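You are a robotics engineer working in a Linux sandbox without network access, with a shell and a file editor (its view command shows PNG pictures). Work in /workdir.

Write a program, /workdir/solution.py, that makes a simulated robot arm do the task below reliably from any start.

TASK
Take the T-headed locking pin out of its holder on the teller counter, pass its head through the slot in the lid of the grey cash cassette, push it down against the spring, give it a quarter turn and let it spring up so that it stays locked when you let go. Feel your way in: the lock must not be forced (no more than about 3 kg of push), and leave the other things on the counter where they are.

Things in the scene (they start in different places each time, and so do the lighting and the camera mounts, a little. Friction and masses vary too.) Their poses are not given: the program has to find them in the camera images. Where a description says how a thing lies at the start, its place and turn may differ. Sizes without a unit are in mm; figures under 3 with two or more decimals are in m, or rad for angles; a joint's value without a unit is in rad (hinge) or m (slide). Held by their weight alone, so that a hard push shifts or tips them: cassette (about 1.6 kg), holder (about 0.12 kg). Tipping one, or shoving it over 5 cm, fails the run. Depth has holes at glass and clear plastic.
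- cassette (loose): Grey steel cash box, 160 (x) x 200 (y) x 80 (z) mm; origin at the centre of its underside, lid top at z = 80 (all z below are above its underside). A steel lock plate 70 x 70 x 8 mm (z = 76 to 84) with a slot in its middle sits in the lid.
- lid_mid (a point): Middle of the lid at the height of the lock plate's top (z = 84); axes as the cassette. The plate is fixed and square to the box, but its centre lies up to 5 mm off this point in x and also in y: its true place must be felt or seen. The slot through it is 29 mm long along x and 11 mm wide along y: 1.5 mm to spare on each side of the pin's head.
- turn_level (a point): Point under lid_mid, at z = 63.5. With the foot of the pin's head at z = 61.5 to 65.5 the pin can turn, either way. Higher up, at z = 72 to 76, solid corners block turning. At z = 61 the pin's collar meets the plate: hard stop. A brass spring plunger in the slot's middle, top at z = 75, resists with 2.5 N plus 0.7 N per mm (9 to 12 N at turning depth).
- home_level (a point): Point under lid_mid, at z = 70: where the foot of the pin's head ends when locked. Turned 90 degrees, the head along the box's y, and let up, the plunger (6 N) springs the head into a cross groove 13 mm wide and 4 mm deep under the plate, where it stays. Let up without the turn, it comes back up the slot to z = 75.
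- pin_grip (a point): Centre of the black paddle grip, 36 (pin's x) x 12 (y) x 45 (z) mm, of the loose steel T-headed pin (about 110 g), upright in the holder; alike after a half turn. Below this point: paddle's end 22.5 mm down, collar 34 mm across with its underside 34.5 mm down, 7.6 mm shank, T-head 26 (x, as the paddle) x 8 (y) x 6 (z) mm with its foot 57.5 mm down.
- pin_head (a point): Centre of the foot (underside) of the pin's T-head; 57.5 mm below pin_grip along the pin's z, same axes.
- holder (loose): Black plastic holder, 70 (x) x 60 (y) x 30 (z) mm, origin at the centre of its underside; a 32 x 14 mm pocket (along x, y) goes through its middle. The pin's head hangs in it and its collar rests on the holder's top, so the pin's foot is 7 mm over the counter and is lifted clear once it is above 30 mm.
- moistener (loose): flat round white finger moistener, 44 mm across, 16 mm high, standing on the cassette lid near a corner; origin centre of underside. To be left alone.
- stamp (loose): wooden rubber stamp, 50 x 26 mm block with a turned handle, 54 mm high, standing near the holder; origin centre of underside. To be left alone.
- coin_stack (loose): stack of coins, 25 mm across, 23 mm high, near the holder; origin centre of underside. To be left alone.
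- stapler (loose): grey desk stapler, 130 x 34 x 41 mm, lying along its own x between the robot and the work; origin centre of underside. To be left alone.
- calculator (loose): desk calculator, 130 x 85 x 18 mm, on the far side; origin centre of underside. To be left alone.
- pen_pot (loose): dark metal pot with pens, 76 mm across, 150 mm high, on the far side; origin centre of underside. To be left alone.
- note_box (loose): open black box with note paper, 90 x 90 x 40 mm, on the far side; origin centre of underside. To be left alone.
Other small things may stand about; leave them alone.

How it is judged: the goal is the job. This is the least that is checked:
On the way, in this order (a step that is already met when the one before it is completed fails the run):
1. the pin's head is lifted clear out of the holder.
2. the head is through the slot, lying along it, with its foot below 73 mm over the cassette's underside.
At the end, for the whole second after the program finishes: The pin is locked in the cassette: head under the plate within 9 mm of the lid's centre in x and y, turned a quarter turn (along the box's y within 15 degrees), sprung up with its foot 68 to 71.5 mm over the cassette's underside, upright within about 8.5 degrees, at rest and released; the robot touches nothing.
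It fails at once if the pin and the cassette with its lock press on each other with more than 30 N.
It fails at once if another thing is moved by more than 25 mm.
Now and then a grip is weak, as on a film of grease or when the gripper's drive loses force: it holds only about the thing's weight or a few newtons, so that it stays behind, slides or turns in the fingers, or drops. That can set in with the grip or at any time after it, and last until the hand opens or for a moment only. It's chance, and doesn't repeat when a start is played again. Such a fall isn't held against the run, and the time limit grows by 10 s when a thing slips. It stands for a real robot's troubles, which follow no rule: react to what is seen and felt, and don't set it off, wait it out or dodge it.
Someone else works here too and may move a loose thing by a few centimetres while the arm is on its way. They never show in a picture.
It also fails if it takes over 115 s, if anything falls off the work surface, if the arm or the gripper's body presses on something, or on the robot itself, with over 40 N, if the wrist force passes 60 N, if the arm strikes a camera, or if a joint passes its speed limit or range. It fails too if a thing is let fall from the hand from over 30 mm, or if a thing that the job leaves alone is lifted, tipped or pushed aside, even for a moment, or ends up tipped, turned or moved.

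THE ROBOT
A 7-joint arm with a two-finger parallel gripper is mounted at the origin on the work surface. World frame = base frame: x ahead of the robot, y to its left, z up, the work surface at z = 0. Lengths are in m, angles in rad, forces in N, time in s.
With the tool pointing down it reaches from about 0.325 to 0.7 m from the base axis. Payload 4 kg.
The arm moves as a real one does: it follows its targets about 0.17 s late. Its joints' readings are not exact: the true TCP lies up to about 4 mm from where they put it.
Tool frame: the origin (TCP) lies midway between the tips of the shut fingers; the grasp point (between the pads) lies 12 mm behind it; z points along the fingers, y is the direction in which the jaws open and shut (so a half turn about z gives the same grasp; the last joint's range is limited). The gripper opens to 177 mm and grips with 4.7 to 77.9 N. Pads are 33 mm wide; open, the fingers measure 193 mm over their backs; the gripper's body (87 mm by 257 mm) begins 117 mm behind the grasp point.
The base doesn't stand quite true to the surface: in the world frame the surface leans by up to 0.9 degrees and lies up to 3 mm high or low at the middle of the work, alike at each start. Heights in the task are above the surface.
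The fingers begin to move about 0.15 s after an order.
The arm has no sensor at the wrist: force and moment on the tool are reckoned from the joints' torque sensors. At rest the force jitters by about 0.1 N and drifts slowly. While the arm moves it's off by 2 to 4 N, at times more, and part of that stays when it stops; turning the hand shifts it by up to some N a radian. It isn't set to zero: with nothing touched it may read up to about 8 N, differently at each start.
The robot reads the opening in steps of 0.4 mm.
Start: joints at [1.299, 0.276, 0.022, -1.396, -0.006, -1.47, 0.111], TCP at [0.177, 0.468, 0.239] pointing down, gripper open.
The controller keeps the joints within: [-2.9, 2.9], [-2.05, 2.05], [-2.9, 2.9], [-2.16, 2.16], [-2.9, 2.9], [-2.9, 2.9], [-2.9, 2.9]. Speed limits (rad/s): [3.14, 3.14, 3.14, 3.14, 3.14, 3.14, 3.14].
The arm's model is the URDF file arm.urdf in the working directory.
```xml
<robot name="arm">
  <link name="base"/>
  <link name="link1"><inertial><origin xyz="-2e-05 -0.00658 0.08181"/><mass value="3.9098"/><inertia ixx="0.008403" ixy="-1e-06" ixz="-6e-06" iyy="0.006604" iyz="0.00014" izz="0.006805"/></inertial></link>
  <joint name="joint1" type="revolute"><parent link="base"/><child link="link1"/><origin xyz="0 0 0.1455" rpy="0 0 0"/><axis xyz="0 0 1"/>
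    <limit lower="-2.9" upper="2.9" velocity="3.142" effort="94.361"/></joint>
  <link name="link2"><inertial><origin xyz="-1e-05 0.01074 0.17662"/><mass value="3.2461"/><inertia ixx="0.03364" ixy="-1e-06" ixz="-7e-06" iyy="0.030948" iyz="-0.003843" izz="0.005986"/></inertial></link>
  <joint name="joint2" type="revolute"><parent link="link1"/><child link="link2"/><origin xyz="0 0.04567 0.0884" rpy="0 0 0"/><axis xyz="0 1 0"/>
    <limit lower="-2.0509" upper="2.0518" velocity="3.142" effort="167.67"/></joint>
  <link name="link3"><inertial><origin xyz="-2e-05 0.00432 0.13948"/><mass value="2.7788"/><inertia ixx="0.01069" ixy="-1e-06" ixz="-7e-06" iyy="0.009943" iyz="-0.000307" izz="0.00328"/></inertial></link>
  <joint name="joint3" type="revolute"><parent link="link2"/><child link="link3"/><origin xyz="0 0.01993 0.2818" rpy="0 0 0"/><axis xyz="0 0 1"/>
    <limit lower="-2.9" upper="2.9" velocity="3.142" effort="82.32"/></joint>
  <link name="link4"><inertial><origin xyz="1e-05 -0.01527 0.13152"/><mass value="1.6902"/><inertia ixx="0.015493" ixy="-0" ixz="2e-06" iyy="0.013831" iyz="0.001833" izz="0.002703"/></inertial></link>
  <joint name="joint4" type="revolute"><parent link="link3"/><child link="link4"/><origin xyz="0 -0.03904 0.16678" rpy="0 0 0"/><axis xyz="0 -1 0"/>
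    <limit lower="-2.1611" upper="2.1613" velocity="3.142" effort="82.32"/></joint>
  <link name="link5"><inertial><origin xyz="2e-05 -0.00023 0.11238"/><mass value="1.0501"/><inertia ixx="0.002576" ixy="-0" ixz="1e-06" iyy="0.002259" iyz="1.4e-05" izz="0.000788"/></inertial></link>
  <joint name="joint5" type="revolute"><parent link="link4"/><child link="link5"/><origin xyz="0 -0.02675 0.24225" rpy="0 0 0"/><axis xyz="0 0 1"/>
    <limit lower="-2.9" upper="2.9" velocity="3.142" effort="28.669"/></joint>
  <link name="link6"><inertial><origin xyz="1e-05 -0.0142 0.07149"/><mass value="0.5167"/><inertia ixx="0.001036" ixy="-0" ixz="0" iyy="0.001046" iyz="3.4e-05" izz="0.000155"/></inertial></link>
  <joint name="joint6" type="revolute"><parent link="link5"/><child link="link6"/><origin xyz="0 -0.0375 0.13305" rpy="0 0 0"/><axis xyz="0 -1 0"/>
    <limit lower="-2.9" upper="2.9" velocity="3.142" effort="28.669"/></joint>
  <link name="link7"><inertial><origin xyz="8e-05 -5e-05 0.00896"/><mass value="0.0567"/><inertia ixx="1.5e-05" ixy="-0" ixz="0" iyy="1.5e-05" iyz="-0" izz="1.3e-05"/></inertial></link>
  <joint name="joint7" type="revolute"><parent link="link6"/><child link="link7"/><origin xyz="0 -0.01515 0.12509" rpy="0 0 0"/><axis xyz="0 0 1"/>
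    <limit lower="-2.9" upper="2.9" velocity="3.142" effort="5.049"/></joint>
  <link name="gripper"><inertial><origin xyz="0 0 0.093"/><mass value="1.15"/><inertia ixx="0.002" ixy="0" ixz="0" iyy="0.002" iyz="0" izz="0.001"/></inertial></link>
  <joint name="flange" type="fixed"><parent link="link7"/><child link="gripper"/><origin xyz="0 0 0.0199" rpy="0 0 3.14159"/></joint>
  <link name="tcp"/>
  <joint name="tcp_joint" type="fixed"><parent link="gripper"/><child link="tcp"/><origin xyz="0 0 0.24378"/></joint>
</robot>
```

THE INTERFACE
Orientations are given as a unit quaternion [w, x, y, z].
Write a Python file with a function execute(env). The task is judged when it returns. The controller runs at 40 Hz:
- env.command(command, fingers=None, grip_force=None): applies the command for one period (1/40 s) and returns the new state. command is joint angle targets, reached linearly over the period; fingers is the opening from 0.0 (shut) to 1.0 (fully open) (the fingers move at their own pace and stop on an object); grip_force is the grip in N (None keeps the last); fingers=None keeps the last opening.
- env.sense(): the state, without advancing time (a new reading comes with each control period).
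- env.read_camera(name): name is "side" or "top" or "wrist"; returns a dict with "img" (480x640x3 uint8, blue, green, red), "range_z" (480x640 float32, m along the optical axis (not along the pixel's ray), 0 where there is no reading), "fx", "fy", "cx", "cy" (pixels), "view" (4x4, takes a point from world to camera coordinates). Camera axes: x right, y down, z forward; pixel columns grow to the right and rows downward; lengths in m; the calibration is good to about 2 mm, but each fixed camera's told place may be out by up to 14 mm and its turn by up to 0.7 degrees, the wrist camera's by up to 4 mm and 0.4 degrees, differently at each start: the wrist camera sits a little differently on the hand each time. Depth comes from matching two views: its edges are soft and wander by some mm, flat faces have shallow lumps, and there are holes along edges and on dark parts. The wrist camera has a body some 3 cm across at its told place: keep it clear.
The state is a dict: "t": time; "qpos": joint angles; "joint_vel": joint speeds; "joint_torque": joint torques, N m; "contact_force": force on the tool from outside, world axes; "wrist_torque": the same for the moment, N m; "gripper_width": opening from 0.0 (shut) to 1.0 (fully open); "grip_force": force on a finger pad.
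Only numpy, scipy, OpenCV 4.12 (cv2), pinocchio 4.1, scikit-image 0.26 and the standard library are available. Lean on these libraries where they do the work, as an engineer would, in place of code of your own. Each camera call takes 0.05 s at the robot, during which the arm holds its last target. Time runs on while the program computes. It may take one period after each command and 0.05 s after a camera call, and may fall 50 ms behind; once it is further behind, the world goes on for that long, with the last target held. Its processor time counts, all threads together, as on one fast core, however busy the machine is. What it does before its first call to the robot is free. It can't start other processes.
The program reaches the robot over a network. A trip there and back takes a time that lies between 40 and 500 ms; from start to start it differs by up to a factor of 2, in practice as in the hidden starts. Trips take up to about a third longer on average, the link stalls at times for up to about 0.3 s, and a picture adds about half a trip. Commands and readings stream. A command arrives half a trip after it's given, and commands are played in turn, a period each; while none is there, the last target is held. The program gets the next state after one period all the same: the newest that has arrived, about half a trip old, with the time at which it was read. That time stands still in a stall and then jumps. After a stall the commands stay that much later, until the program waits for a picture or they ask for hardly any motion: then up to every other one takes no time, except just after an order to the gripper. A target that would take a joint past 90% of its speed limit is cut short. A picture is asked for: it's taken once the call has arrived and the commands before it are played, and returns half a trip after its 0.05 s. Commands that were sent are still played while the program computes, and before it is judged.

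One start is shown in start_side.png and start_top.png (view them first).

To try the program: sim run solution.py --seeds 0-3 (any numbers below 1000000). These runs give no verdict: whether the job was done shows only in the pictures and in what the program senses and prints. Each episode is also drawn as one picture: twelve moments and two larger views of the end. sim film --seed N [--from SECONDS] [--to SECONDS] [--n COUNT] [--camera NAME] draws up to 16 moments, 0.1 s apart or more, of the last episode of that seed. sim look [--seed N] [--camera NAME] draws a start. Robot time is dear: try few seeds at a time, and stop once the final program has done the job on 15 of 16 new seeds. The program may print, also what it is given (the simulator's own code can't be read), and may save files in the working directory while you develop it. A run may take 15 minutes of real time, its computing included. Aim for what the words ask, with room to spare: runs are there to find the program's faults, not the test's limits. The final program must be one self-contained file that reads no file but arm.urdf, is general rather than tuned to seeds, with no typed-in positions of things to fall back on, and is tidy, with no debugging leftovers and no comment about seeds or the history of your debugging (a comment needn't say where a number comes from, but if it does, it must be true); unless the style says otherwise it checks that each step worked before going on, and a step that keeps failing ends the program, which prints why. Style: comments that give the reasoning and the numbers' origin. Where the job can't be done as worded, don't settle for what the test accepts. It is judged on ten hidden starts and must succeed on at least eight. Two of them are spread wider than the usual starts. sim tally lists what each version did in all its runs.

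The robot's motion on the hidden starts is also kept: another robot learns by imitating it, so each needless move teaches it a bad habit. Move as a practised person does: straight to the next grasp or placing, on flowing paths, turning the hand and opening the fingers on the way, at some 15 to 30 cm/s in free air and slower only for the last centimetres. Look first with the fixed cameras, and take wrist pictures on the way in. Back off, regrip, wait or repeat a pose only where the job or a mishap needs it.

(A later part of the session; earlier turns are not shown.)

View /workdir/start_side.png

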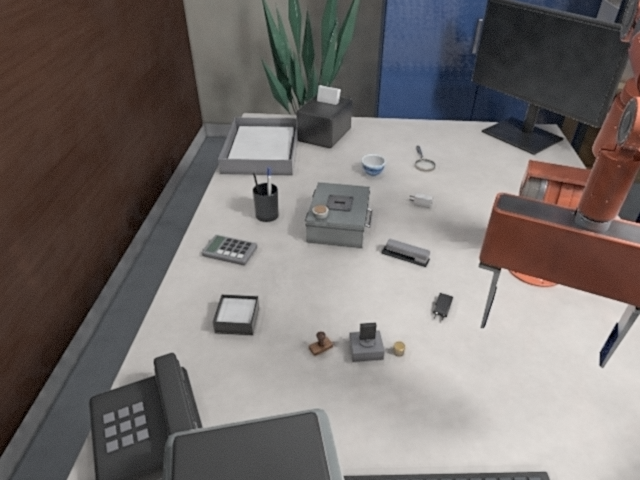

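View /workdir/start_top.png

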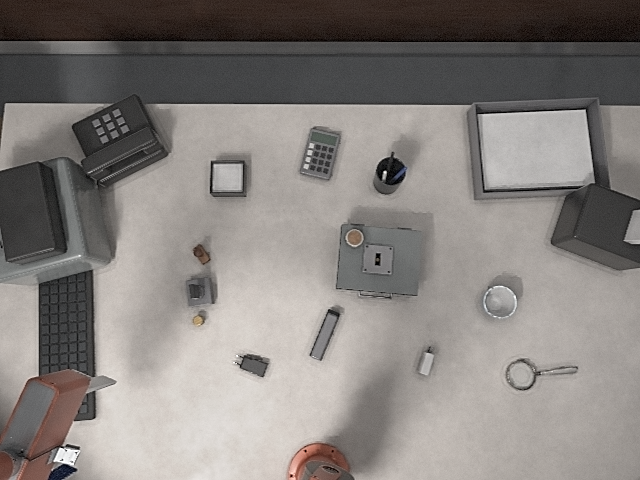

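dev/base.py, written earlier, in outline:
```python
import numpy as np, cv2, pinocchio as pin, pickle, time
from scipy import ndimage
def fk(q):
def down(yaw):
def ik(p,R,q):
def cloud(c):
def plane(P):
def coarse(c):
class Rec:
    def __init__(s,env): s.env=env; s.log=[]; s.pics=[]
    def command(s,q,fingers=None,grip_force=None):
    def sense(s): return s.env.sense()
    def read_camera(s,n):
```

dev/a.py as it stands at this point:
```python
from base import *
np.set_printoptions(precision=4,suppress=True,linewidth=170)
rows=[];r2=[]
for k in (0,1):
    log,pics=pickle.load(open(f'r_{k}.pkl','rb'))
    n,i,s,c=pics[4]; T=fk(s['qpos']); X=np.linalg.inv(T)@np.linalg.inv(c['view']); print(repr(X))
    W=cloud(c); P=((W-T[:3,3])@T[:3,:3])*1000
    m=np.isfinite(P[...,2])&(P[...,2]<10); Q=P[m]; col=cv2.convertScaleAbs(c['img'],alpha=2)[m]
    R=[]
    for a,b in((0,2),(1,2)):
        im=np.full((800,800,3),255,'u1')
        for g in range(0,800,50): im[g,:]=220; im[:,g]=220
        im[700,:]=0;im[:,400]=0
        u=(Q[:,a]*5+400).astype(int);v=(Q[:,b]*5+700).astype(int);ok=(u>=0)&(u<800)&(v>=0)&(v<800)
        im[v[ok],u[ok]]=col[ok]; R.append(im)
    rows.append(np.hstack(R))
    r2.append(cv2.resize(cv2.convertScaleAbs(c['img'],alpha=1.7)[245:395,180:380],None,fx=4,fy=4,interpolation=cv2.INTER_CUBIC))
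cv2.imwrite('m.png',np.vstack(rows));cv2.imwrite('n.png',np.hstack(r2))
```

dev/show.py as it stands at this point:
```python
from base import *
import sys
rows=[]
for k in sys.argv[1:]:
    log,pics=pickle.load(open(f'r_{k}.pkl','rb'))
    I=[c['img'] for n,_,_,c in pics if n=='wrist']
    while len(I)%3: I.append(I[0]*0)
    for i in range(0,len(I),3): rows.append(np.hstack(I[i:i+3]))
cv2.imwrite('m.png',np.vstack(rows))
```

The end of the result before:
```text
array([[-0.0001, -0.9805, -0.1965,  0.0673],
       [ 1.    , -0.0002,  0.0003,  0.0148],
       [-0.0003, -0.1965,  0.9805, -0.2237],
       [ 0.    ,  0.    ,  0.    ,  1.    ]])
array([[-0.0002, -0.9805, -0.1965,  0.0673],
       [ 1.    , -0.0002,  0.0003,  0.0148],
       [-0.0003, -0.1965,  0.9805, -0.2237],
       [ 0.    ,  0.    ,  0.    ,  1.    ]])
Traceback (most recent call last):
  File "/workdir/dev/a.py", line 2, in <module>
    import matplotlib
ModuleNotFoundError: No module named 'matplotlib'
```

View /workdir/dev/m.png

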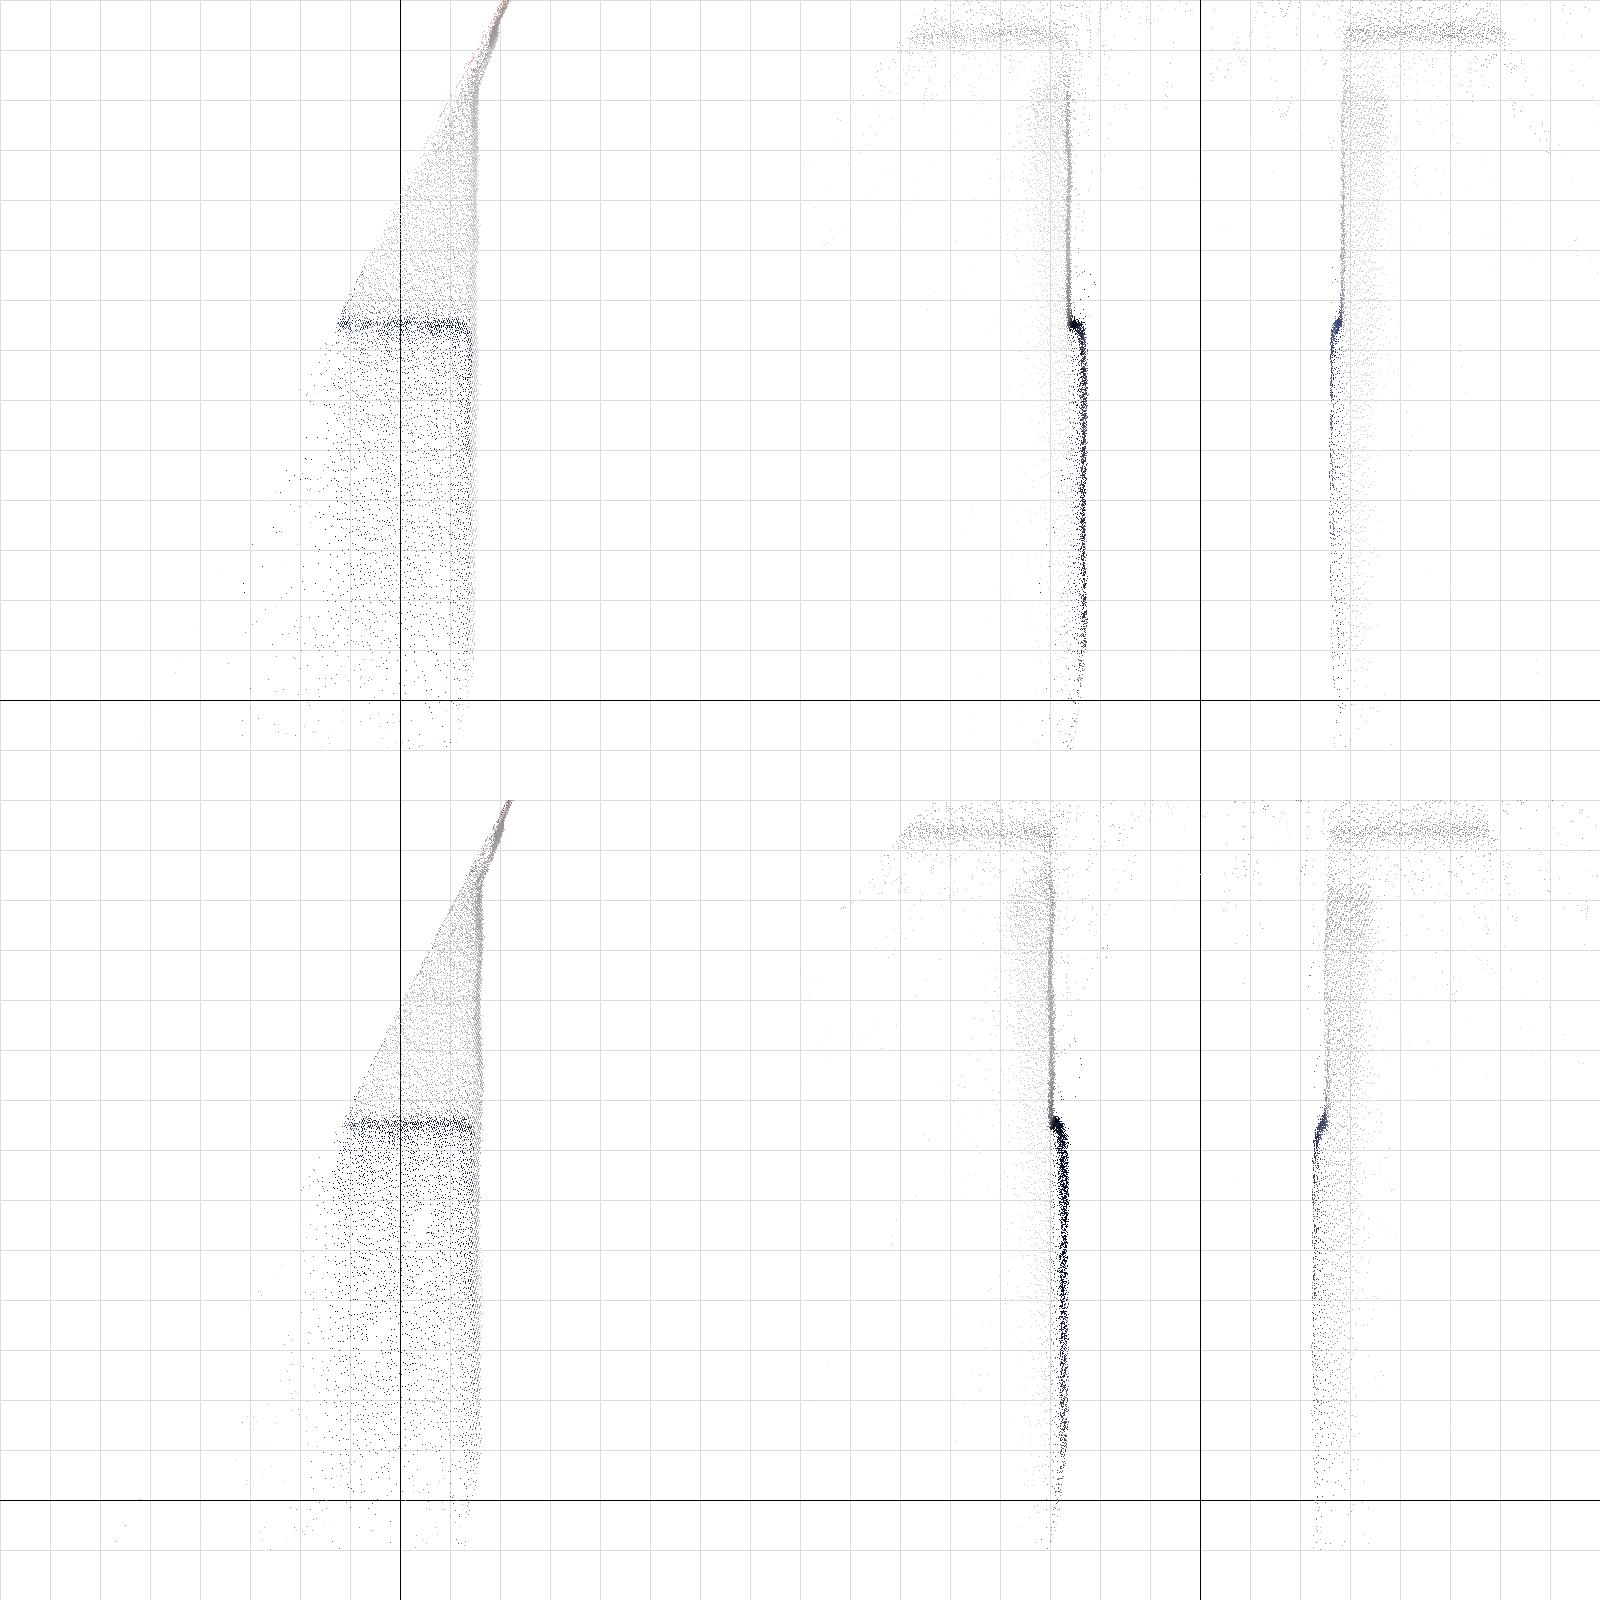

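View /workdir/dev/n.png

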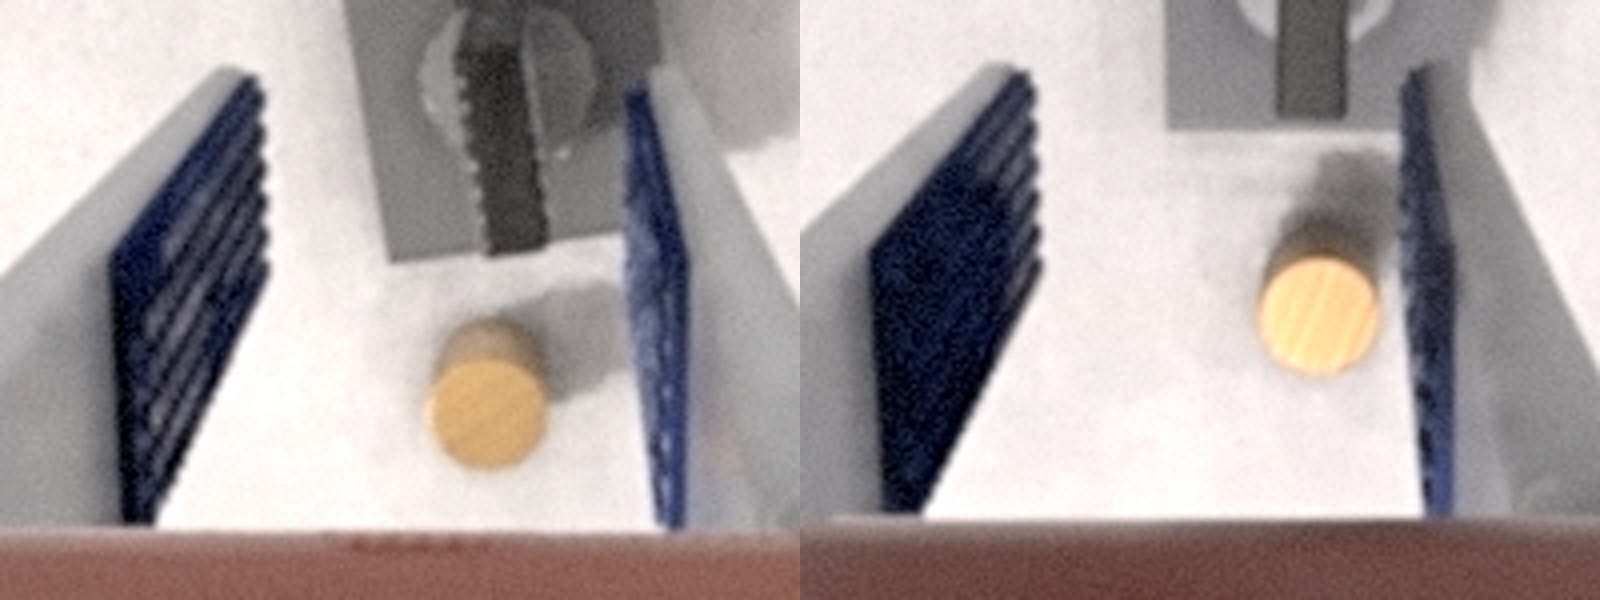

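```bash
cd /workdir/dev; cat > a.py <<'E'
from base import *
np.set_printoptions(precision=3,suppress=True,linewidth=170)
for k in (0,1):
    log,pics=pickle.load(open(f'r_{k}.pkl','rb'))
    n,i,s,c=pics[4]; X=np.linalg.inv(fk(s['qpos']))@np.linalg.inv(c['view'])
    for n,i,s,c in pics[2:]:
        T=np.linalg.inv(c['view'])@np.linalg.inv(X); w=s['gripper_width']*177
        W=cloud(c); P=((W-T[:3,3])@T[:3,:3])*1000; P=P[np.isfinite(P[...,2])&(P[...,2]<10)&(P[...,2]>-130)]
        o=[]
        for sg in(-1,1):
          for z0,z1 in((-115,-100),(-100,-82),(-65,-45),(-45,-20)):
            m=(P[:,2]>z0)&(P[:,2]<z1)&(P[:,0]<10)&(P[:,1]*sg>0); o.append(np.median(P[m,1])-sg*w/2 if m.sum()>5 else np.nan)
        y0=(o[1]+o[5])/2; f=[]
        for sg in(-1,1):
          for z0,z1 in((-115,-100),(-100,-82),(-65,-45),(-45,-20)):
            yy=(P[:,1]-y0)*sg-w/2
            m=(P[:,2]>z0)&(P[:,2]<z1)&(P[:,0]>10)&(yy>4.5)&(yy<6.5); f.append(np.median(P[m,0]) if m.sum()>5 else np.nan)
        yy=-(P[:,1]-y0)-w/2; m=(np.abs(P[:,2]+75)<6)&(np.abs(P[:,0])<10)&(yy>1)&(yy<2.2)
        print(k,round(w,1),'y',np.array(o),'x',np.array(f),'z',np.median(P[m,2]).round(2),m.sum())
        kk=plane(W.reshape(-1,3)[::11]); h=(W[...,2]-W[...,0]*kk[0]-W[...,1]*kk[1]-kk[2])*1000
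        print('     levels',[np.median(h[np.abs(h-a)<b]).round(2) for a,b in(((30,2),(34.5,2),(87,2)) if w>30 else ((80,2),(84,2)))])
E
python3 a.py 2>&1 | grep -v Warn
```

```text
  return _methods._mean(a, axis=axis, dtype=dtype,
  ret = ret.dtype.type(ret / rcount)
0 49.4 y [-1.601 -1.624  1.338  1.261  3.87   3.924  1.693  1.834] x [15.034 15.129 14.779 14.898 15.    14.889 15.485 14.585] z -75.06 124
     levels [np.float64(29.86), np.float64(34.23), np.float64(86.52)]
0 49.4 y [-1.548 -1.604  1.478  1.379  3.829  3.889  1.656  1.879] x [14.84  15.043 14.837 14.973 15.034 14.949 15.117 14.74 ] z -75.41 124
     levels [np.float64(29.86), np.float64(34.26), np.float64(86.57)]
0 49.4 y [-1.505 -1.643  1.465  1.372  4.007  3.954  1.612  1.796] x [14.959 15.051 14.906 15.164 15.094 14.827 15.093 14.551] z -75.12 111
     levels [np.float64(29.91), np.float64(34.2), np.float64(86.5)]
0 12.0 y [-1.583 -1.517  1.358  1.449 42.104 16.29   1.409  1.151] x [   nan    nan 11.895 11.82  14.201 12.237    nan    nan] z nan 0
     levels [np.float64(79.71), np.float64(83.75)]
0 12.0 y [-1.345 -1.338  1.598  1.608 38.755 13.558  1.631 12.338] x [   nan    nan 13.072 13.285 14.785 14.359 12.738    nan] z nan 0
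     levels [np.float64(79.72), np.float64(83.79)]
0 12.0 y [-1.364 -1.187  1.359  1.406 28.258 13.285  1.259 10.656] x [   nan    nan 13.225 12.981 14.891 14.483 13.763    nan] z nan 0
     levels [np.float64(79.68), np.float64(83.7)]
1 49.4 y [-5.146 -4.911 -2.339 -2.425  0.682  0.812 -1.804 -1.52 ] x [15.692 15.854 15.157 15.606 16.068 15.836 15.786 15.669] z -74.6 200
     levels [np.float64(30.5), np.float64(34.05), np.float64(86.93)]
1 49.4 y [-5.105 -4.903 -2.439 -2.54   0.81   0.846 -1.737 -1.702] x [15.878 15.634 15.347 15.644 15.944 15.916 15.703 15.755] z -74.65 198
     levels [np.float64(30.3), np.float64(34.22), np.float64(87.11)]
1 49.4 y [-5.132 -4.943 -2.491 -2.733  0.693  0.825 -1.821 -1.748] x [15.749 15.772 15.569 16.154 15.921 15.859 15.461 15.593] z -74.47 241
     levels [np.float64(30.29), np.float64(34.31), np.float64(87.23)]
1 12.0 y [-4.748 -4.843 -2.142 -2.253 48.693 11.795  2.733  7.682] x [   nan    nan 12.25  11.99  15.621 15.076    nan    nan] z nan 0
     levels [np.float64(80.33), np.float64(84.23)]
1 12.0 y [-4.803 -5.014 -2.125 -2.213 30.129 10.333 -2.485  6.992] x [   nan    nan 12.949 12.837 15.907 15.636 12.292    nan] z nan 0
     levels [np.float64(80.34), np.float64(84.3)]
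1 12.0 y [-4.934 -5.112 -2.141 -2.085 33.573 34.232  2.855 -2.826] x [nan nan nan nan nan nan nan nan] z nan 0
     levels [np.float64(80.33), np.float64(84.26)]
```

```bash
cd /workdir/dev; cat > vis.py <<'E'
from base import *
from scipy.spatial.transform import Rotation
MM=1e-3
def pose(R=np.eye(3),p=(0,0,0)):
    T=np.eye(4);T[:3,:3]=R;T[:3,3]=p;return T
def rot_z(a):
    c,s=np.cos(a),np.sin(a); return np.array([[c,-s,0],[s,c,0],[0,0,1.]])
def apply(T,P): return P@T[:3,:3].T+T[:3,3]
class Picture:
    def __init__(s,c,T=None):
        s.img=c['img']; s.z=c['range_z']; s.f=np.array([c['fx'],c['fy']]); s.c=np.array([c['cx'],c['cy']])
        s.T=np.linalg.inv(c['view']) if T is None else T
        z=np.where(s.z>0,s.z,np.nan).astype('f4');v,u=np.mgrid[:480,:640].astype('f4')
        s.local=np.stack([(u-c['cx'])/c['fx']*z,(v-c['cy'])/c['fy']*z,z],-1)
        s.tone=cv2.GaussianBlur(np.log(s.img.astype('f4').mean(2)+12),(0,0),.7)
        s.near=cv2.erode(np.where(s.z>0,s.z,9).astype('f4'),np.ones((3,3),'u1'))
    def project(s,P):
        Q=apply(np.linalg.inv(s.T),P); return Q[...,:2]/Q[...,2:]*s.f+s.c,Q[...,2]
    def sample(s,im,P):
        uv=s.project(P)[0].astype('f4')
        return cv2.remap(im,uv.reshape(-1,uv.shape[-2],2),None,cv2.INTER_LINEAR,borderMode=cv2.BORDER_REPLICATE).reshape(uv.shape[:-1])
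def line(a,b,n,step=1.5):
    a,b=np.array(a,float),np.array(b,float); P=np.linspace(a,b,max(3,int(np.linalg.norm(b-a)/step)))*MM
    return P,np.tile(np.array(n,float),(len(P),1))
def arc(c,r,a0=0,a1=360,n=16):
    a=np.radians(np.linspace(a0,a1,n,endpoint=False)+(a1-a0)/n/2); N=np.c_[np.cos(a),np.sin(a),0*a]
    return (np.array(c)+r*N)*MM,N
def rect(hx,hy,z):
    return [line((s*hx,-hy+1,z),(s*hx,hy-1,z),(1,0,0)) for s in(1,-1)]+[line((-hx+1,s*hy,z),(hx-1,s*hy,z),(0,1,0)) for s in(1,-1)]
def fit_edges(pic,edges,T,moves,span,hide=.012):
    P=np.vstack([e[0] for e in edges]);N=np.vstack([e[1] for e in edges]);g=np.concatenate([[i]*len(e[0]) for i,e in enumerate(edges)])
    W=apply(T,P); seen=pic.sample(pic.near,W)>pic.project(W)[1]-hide
    P,N,g=P[seen],N[seen],g[seen]
    G=(g[:,None]==np.unique(g)).astype('f4'); cnt=G.sum(0)
    x=np.zeros(len(moves)); span=np.array(span,float); moves=np.array(moves,float)
    for n in (9,5,5,5):
        X=x+np.stack(np.meshgrid(*[np.linspace(-a,a,n) for a in span]),-1).reshape(-1,len(x))
        tw=X@moves; R=T[:3,:3]@Rotation.from_rotvec(tw[:,3:]).as_matrix(); t=apply(T,tw[:,:3])
        a,b=[pic.sample(pic.tone,(P+d*N)@R.transpose(0,2,1)+t[:,None]) for d in(.0006,-.0006)]
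        con=np.abs(np.clip(a-b,-.5,.5)@G)/cnt
        sc=np.sqrt(con+.01)@np.sqrt(cnt); i=sc.argmax(); x=X[i]; span=span*2/(n-1)*.9
    return pose(R[i],t[i]),x,con[i]
XYA=np.eye(6)[[0,1,5]]
def surface(W):
    k=plane(W[::5,::5].reshape(-1,3)); n=np.array([-k[0],-k[1],1]); n/=np.linalg.norm(n)
    return pose(pin.exp3(np.cross([0,0,1],n)),(0,0,k[2]))
def blobs(mask,S,least):
    n,L,st,_=cv2.connectedComponentsWithStats(mask.astype('u1'))
    for i in range(1,n):
        if st[i,4]>=least:
            x,y,w,h=st[i,:4]; Q=S[y:y+h,x:x+w][L[y:y+h,x:x+w]==i]; Q=Q[np.isfinite(Q[:,2])]
            c,(a,b),ang=cv2.minAreaRect(Q[:,:2].astype('f4'))
            if a<b:a,b,ang=b,a,ang+90
            yield np.array(c),a,b,np.radians(ang),Q
def near(a,ref,per): return ref+(a-ref+per/2)%per-per/2
PLATE=rect(35,35,0)[1:]+[arc((sx*29,sy*29,0),2.75) for sx in(1,-1) for sy in(1,-1)]
def find_plate(pic,yaw):
    W=apply(pic.T,pic.local); F=surface(W); S=apply(np.linalg.inv(F),W); h=S[...,2]
    lid=np.median(h[np.abs(h-.08)<.003]); hs=cv2.medianBlur(np.nan_to_num(h).astype('f4'),5)
    m=cv2.morphologyEx((np.abs(hs-lid-.0045)<.0025).astype('u1'),cv2.MORPH_OPEN,np.ones((5,5),'u1'))
    for c,a,b,ang,Q in blobs(m,S,1500):
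        print('   blob',c,a,b,np.degrees(near(ang,yaw,np.pi/2)))
        T=F@pose(rot_z(near(ang,yaw,np.pi/2)),(*c,np.median(Q[:,2])))
        return T
def rectify(pic,T,half=45,res=.2):
    g=np.arange(half,-half,-res)*MM; X,Y=np.meshgrid(g,g,indexing='ij'); uv=pic.project(apply(T,np.stack([X,Y,0*X],-1)))[0].astype('f4')
    return cv2.remap(pic.img,uv,None,cv2.INTER_CUBIC)
def draw(pic,edges,T,zoom=5,half=60):
    uv=pic.project(apply(T,np.vstack([e[0] for e in edges])))[0]; c=uv.mean(0).astype(int)
    im=cv2.resize(cv2.getRectSubPix(cv2.convertScaleAbs(pic.img,alpha=1.6),(2*half+1,2*half+1),tuple(map(float,c))),None,fx=zoom,fy=zoom,interpolation=cv2.INTER_CUBIC)
    for p in (uv-c+half+.5)*zoom: cv2.circle(im,tuple(p.astype(int).tolist()),1,(0,0,255),-1)
    return im
PIN=rect(18,6,87)+[arc((0,0,34.2),17,25,155),arc((0,0,34.2),17,205,335)]
HOLD=rect(35,30,30)
def find_pin(pic,yaw):
    W=apply(pic.T,pic.local); F=surface(W); S=apply(np.linalg.inv(F),W); h=S[...,2]
    hs=cv2.medianBlur(np.nan_to_num(h).astype('f4'),5)
    m=cv2.morphologyEx((np.abs(hs-.087)<.003).astype('u1'),cv2.MORPH_OPEN,np.ones((5,5),'u1'))
    for c,a,b,ang,Q in blobs(m,S,200):
        if abs(a-.036)<.008 and abs(b-.012)<.006:
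            print('   blob',c,a,b,np.degrees(near(ang,yaw,np.pi)))
            return F@pose(rot_z(near(ang,yaw,np.pi)),(*c,np.median(Q[:,2])-.087))
E
cat > a.py <<'E'
from vis import *
np.set_printoptions(precision=4,suppress=True,linewidth=170)
rows=[]
for k in (0,1):
    log,pics=pickle.load(open(f'r_{k}.pkl','rb')); o=coarse(pics[0][3]); R=[]
    for j in (2,3,4):
        p=Picture(pics[j][3]); T0=find_pin(p,o['pin'][2]); t=time.time()
        for E in (HOLD,PIN):
            T,x,con=fit_edges(p,E,T0,XYA,(.003,.003,.1),hide=.07 if E is PIN else .012); print(T[:3,3],np.degrees(np.arctan2(T[1,0],T[0,0])).round(2),x,con)
        if j==3:R.append(draw(p,PIN+HOLD,T))
    for j in (5,6,7):
        p=Picture(pics[j][3]); T0=find_plate(p,o['box'][2])
        T,x,con=fit_edges(p,PLATE,T0,XYA,(.003,.003,.04)); print(T[:3,3],np.degrees(np.arctan2(T[1,0],T[0,0])).round(2),x,con)
        if j>5:R.append(draw(p,PLATE+rect(14.5,5.5,0),T))
    rows.append(np.hstack(R))
cv2.imwrite('m.png',np.vstack(rows))
E
python3 a.py
```

View /workdir/dev/m.png

```text
0.0692100077867508 0.060265909880399704 148.95900344848633 75
   blob [ 0.4484 -0.2882] 0.03341612219810486 0.009710055775940418 -30.65731430053713
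[ 0.4474 -0.2876  0.004 ] -30.01 [-0.0012  0.0001  0.0112] [0.0112 0.1824 0.1538 0.0823]
[ 0.4471 -0.2872  0.004 ] -31.36 [-0.0016  0.0003 -0.0122] [0.1181 0.2389 0.0829 0.2236 0.0736 0.0796]
   blob [ 0.4481 -0.2877] 0.03378574177622795 0.011123865842819214 -32.2669105529785
[ 0.4473 -0.2876  0.0038] -30.06 [-0.0007 -0.0003  0.0385] [0.0371 0.2133 0.1798 0.1227]
[ 0.4478 -0.2875  0.0038] -31.61 [-0.0003  0.0001  0.0115] [0.2121 0.2683 0.0694 0.3218 0.0802 0.0996]
   blob [ 0.4479 -0.2877] 0.032178379595279694 0.010285107418894768 -29.85717391967772
[ 0.4473 -0.2877  0.0037] -29.99 [-0.0005 -0.0003 -0.0023] [0.0388 0.2208 0.1799 0.1223]
[ 0.4479 -0.2878  0.0037] -30.08 [ 0.0001 -0.0001 -0.0039] [0.1429 0.348  0.0912 0.3231 0.0503 0.0694]
   blob [0.5087 0.2785] 0.07269209623336792 0.07079070806503296 -23.796272277832028
[0.5097 0.2787 0.088 ] -23.29 [-0.0003  0.0005  0.0089] [0.0208 0.1457 0.2411 0.3438 0.3607 0.3439]
   blob [0.5095 0.2778] 0.0713929533958435 0.07091905176639557 -23.031730651855487
[0.51   0.2783 0.0878] -23.15 [-0.0009  0.0006 -0.002 ] [0.0269 0.1344 0.1935 0.3812 0.4098 0.3993]
   blob [0.5139 0.2787] 0.0715557336807251 0.06667553633451462 -23.942283630371087
[0.5129 0.2765 0.0877] -23.23 [-0.0007 -0.0024  0.0125] [0.0508 0.0408 0.0744 0.3983 0.0988 0.4042 0.2565]
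0.08310814201831818 0.04605715721845627 67.18824768066406 114
0.07394786179065704 0.0642414316534996 176.84671783447266 77
   blob [0.5972 0.1576] 0.032685987651348114 0.009346428327262402 -5.031845092773457
[0.5973 0.1571 0.0012] -5.8 [ 0.0002 -0.0006 -0.0135] [0.0611 0.1278 0.1548 0.0234]
[0.5963 0.1579 0.0012] -6.01 [-0.0009  0.0002 -0.0172] [0.0604 0.1009 0.2494 0.2041 0.1146 0.073 ]
   blob [0.5968 0.1572] 0.0339374765753746 0.010424326173961163 -5.891883850097669
[0.5978 0.1566 0.0013] -5.4 [ 0.0011 -0.0005  0.0085] [0.109  0.1547 0.1682 0.0126]
[0.5964 0.1574 0.0013] -7.19 [-0.0003  0.0002 -0.0227] [0.1187 0.2391 0.3099 0.2565 0.1544 0.1018]
   blob [0.5969 0.1575] 0.03474452346563339 0.010942443273961544 -6.02962493896485
[0.5974 0.1565 0.0015] -6.38 [ 0.0006 -0.001  -0.0062] [0.0932 0.1453 0.1673 0.011 ]
[0.5964 0.1573 0.0015] -7.17 [-0.0005 -0.0003 -0.0199] [0.1369 0.2326 0.3201 0.2544 0.1572 0.1019]
   blob [ 0.5675 -0.1306] 0.07202637940645218 0.07189193367958069 27.237911224365227
[ 0.5684 -0.1307  0.0857] 26.3 [ 0.0002  0.0002 -0.0164] [0.1165 0.1346 0.2226 0.2395 0.2281 0.2357 0.2306]
   blob [ 0.5666 -0.1305] 0.07357685267925262 0.07283851504325867 25.354026794433597
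[ 0.5684 -0.131   0.0859] 26.28 [ 0.0008 -0.0006  0.0162] [0.1446 0.1491 0.2292 0.2671 0.2425 0.2692]
   blob [ 0.5686 -0.1351] 0.07268056273460388 0.07254904508590698 26.717506408691396
[ 0.5692 -0.1345  0.0859] 26.09 [ 0.0004  0.0005 -0.0109] [0.1288 0.175  0.1397 0.2542 0.271  0.27  ]
```

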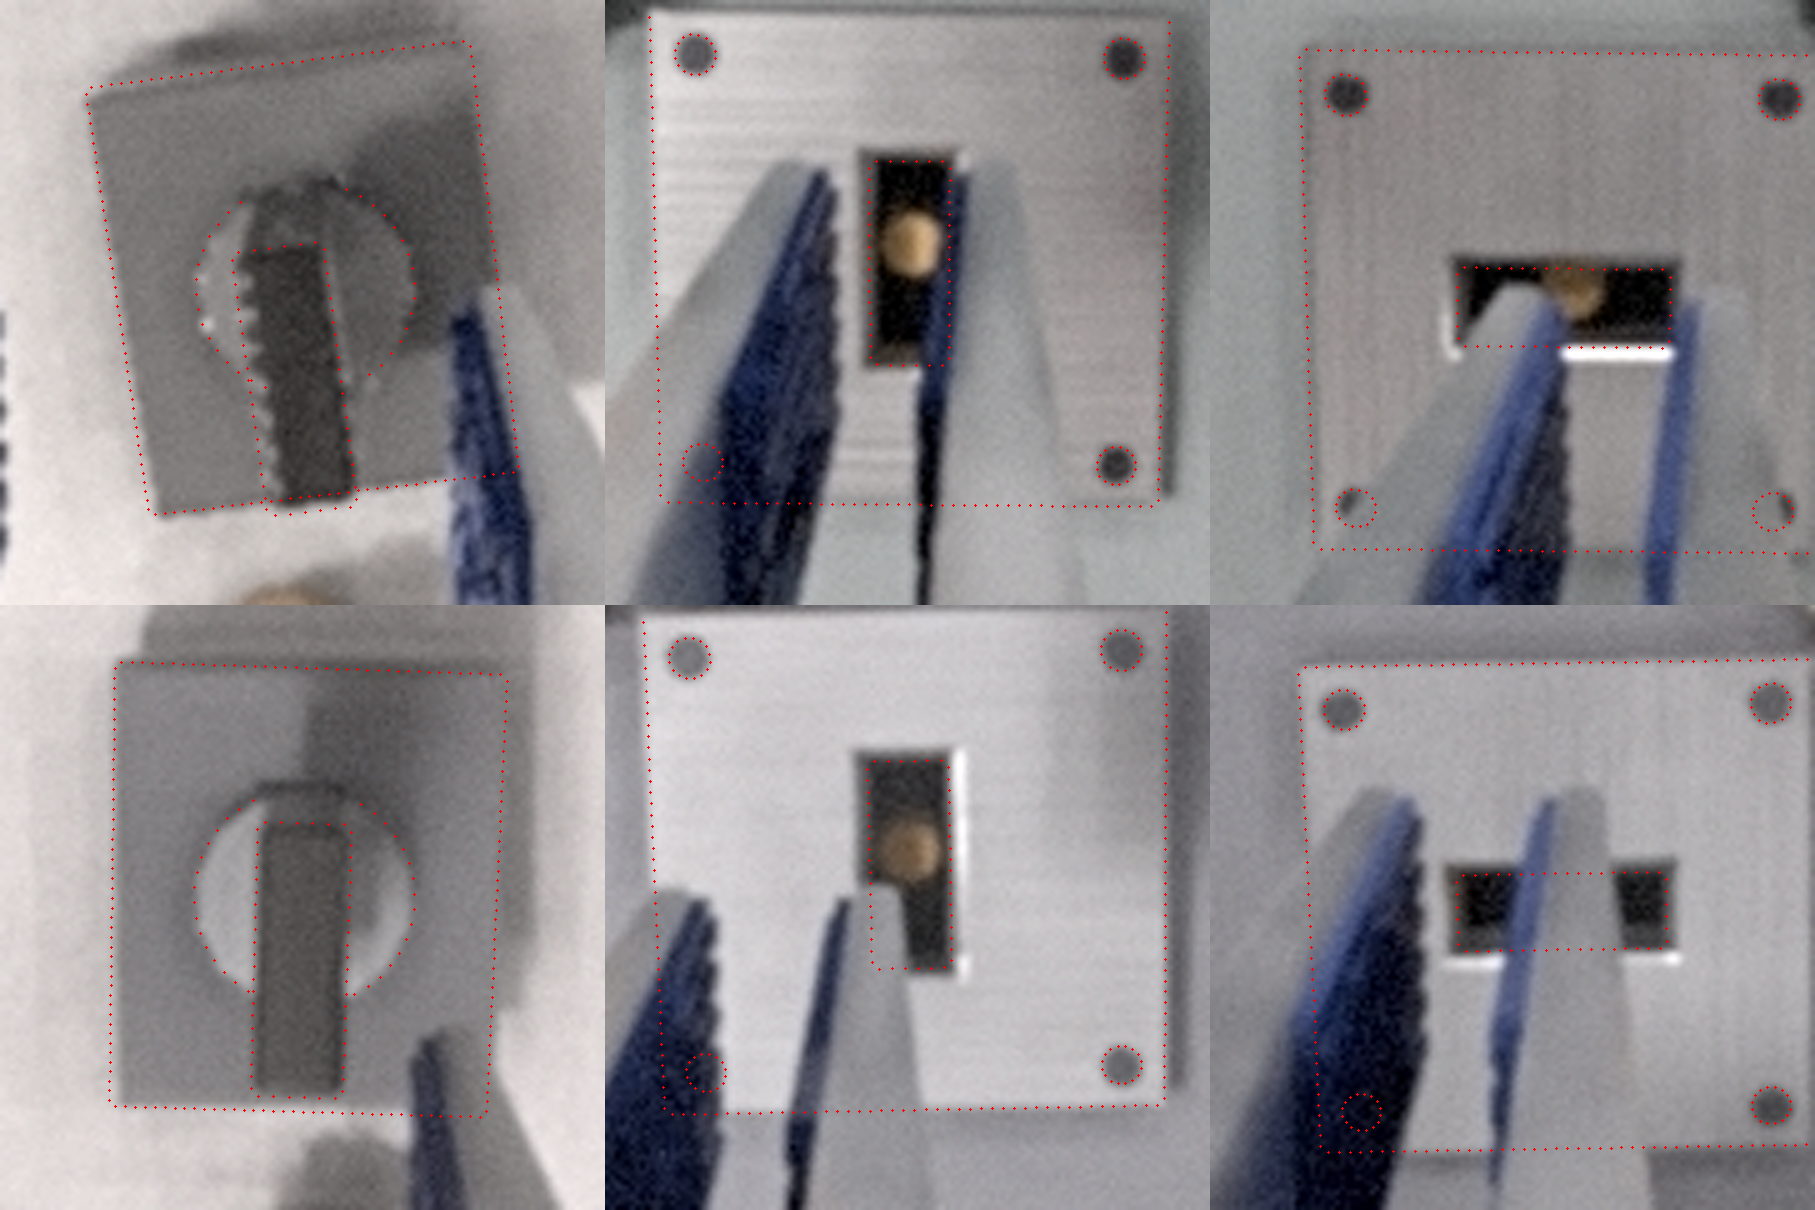

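```bash
cd /workdir/dev; cat >> vis.py <<'E'
def hand_err(P,w):
    P=P[np.isfinite(P[...,2])&(P[...,2]<.01)&(P[...,2]>-.12)]*1000; w*=1000
    m=(P[:,2]<-82)&(P[:,0]<10)
    y0=(np.median(P[m&(P[:,1]>0),1])+np.median(P[m&(P[:,1]<0),1]))/2
    yy=np.abs(P[:,1]-y0)-w/2
    x0=np.median(P[(P[:,2]<-20)&(P[:,0]>10)&(yy>4.5)&(yy<6.5),0])-17
    z0=np.median(P[(np.abs(P[:,2]+75)<6)&(np.abs(P[:,0])<10)&(yy>1)&(yy<2.2)&(P[:,1]<0),2])+75
    return np.array([x0,y0,z0])*MM
E
cat > ex2.py <<'E'
import sys; sys.path.insert(0,'/workdir/dev')
from vis import *
np.set_printoptions(precision=4,suppress=True,linewidth=170)
def execute(env):
    env=Rec(env)
    try: run(env)
    finally: env.save()
def run(env):
    S={'q':env.sense()['qpos'].copy()}
    T=fk(S['q']); S['p']=T[:3,3]; S['y']=np.arctan2(T[1,0],T[0,0])
    X=np.linalg.inv(T)@np.linalg.inv(env.read_camera('wrist')['view'])
    o=coarse(env.read_camera('top')); print(o)
    def go(p,y,T,f=None,hold=0,g=None,stop=None):
        p=np.array(p);n=int(T/DT);p0=S['p'];y0=S['y']
        for i in range(1,n+1):
            t=i/n;s=t**3*(10-15*t+6*t*t) if stop is None else t
            S['p']=p0+s*(p-p0);S['y']=y0+s*(y-y0)
            S['q']=ik(S['p'],down(S['y']),S['q']); st=env.command(S['q'],fingers=f,grip_force=g)
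            if stop and stop(st): break
        for i in range(hold): env.command(S['q'])
    def look(e=None):
        c=env.read_camera('wrist'); Tt=np.linalg.inv(c['view'])@np.linalg.inv(X); p=Picture(c)
        if e is None: e=hand_err(apply(X,p.local),env.sense()['gripper_width']*.177); print('e',e)
        p.T=Tt@pose(p=-e)@X
        return p,e
    x,y,a=o['pin']; go([x,y,.2],a,2.5,.28); go([x,y,.125],a,.8); p,e=look()
    T=fit_edges(p,PIN,find_pin(p,a),XYA,(.003,.003,.1),hide=.07)[0]; a=np.arctan2(T[1,0],T[0,0]); print(T)
    g=apply(T,np.array([0,0,.038])); go([*g[:2],.11],a,.6); go(g,a,1,hold=5); env.read_camera('wrist'); go(g,a,1,0.,g=30); env.read_camera('wrist')
    go([*g[:2],.17],a,1.); look(e)
    x,y,a=o['box']; go([x,y,.17],a,2); go([x,y,.14],a,.6); p,_=look(e)
    T=fit_edges(p,PLATE,find_plate(p,a),XYA,(.003,.003,.04))[0]; a=np.arctan2(T[1,0],T[0,0]); print(T)
    at=lambda x,y,z: apply(T,np.array([x,y,z+31])*MM)
    go(at(0,-15,3),a,1,hold=20); f0=env.sense()['contact_force'][2]; print('probe',len(env.log),at(0,-15,0))
    go(at(0,-15,-4),a,7,stop=lambda s:s['contact_force'][2]-f0>8,hold=30)
    go(at(0,-15,5),a,.5); go(at(0,0,5),a,.6,hold=10); look(e); f0=env.sense()['contact_force'][2]; print('ins',len(env.log),at(0,0,0))
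    go(at(0,0,-20.5),a,4,stop=lambda s:s['contact_force'][2]-f0>16,hold=25); look(e); print('turn',len(env.log))
    go(S['p'],a+np.pi/2,2,hold=20); look(e);print('up',len(env.log))
    go(at(0,0,-14),a+np.pi/2,1,hold=20); go(S['p'],S['y'],.7,.17); go(at(0,0,50),S['y'],1,hold=10); look(e)
E
cd ..; sim run dev/ex2.py --seeds 3; cd dev; python3 show.py 2
cat > tr.py <<'E'
from base import *
import sys
np.set_printoptions(precision=2,suppress=True,linewidth=170)
log,pics=pickle.load(open(f'r_{sys.argv[1]}.pkl','rb'))
for i in range(int(sys.argv[2]),min(len(log),int(sys.argv[3])),int(sys.argv[4])):
    q,f,s=log[i]; A=fk(q);B=fk(s['qpos']); print(i,'%.2f'%s['t'],A[:3,3]*1000,'%.1f'%np.degrees(np.arctan2(A[1,0],A[0,0])),(B-A)[:3,3]*1000,'%.1f'%np.degrees(np.arctan2(B[1,0],B[0,0])),s['contact_force'],s['wrist_torque'],'%.2f w%.1f g%.1f'%(s['joint_torque'][6],s['gripper_width']*177,s['grip_force']))
E
```

View /workdir/dev/m.png

```text
seed 3: ran (33.78 s, 0.23 s of it while the program computed)
  peaks (forces smoothed over 0.04 s; joint_speed as a share of its limit): {'wrist_N': 7.89, 'joint_speed': 0.5}
  printed:
    0.07097559422254562 0.06151698902249336 153.7513084411621 74
    {'box': (0.5063451528549194, -0.3034171462059021, np.float64(0.0791997975921369)), 'pin': (np.float64(0.4110235705871526), np.float64(0.24800363655274787), np.float64(-0.41676856396672757))}
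    e [ 0.0006  0.0008 -0.0016]
       blob [0.4114 0.259 ] 0.03322690725326538 0.009923508390784264 -24.557121276855455
    [[ 0.925   0.3798  0.0133  0.4111]
     [-0.3797  0.925  -0.0117  0.2593]
     [-0.0167  0.0058  0.9998  0.0041]
     [ 0.      0.      0.      1.    ]]
       blob [ 0.5073 -0.2854] 0.0718444287776947 0.06871704012155533 6.24848222732544
    [[ 0.9961 -0.0876  0.0096  0.5066]
     [ 0.0876  0.9961 -0.004  -0.2862]
     [-0.0092  0.0049  0.9999  0.0871]
     [ 0.      0.      0.      1.    ]]
    probe 443 [ 0.5082 -0.3013  0.118 ]
    ins 693 [ 0.5069 -0.2864  0.1181]
    turn 878
    up 978
    saved 2
seed 3 drawn, picture: /workdir/pics/film_4_3.png
1 run
```

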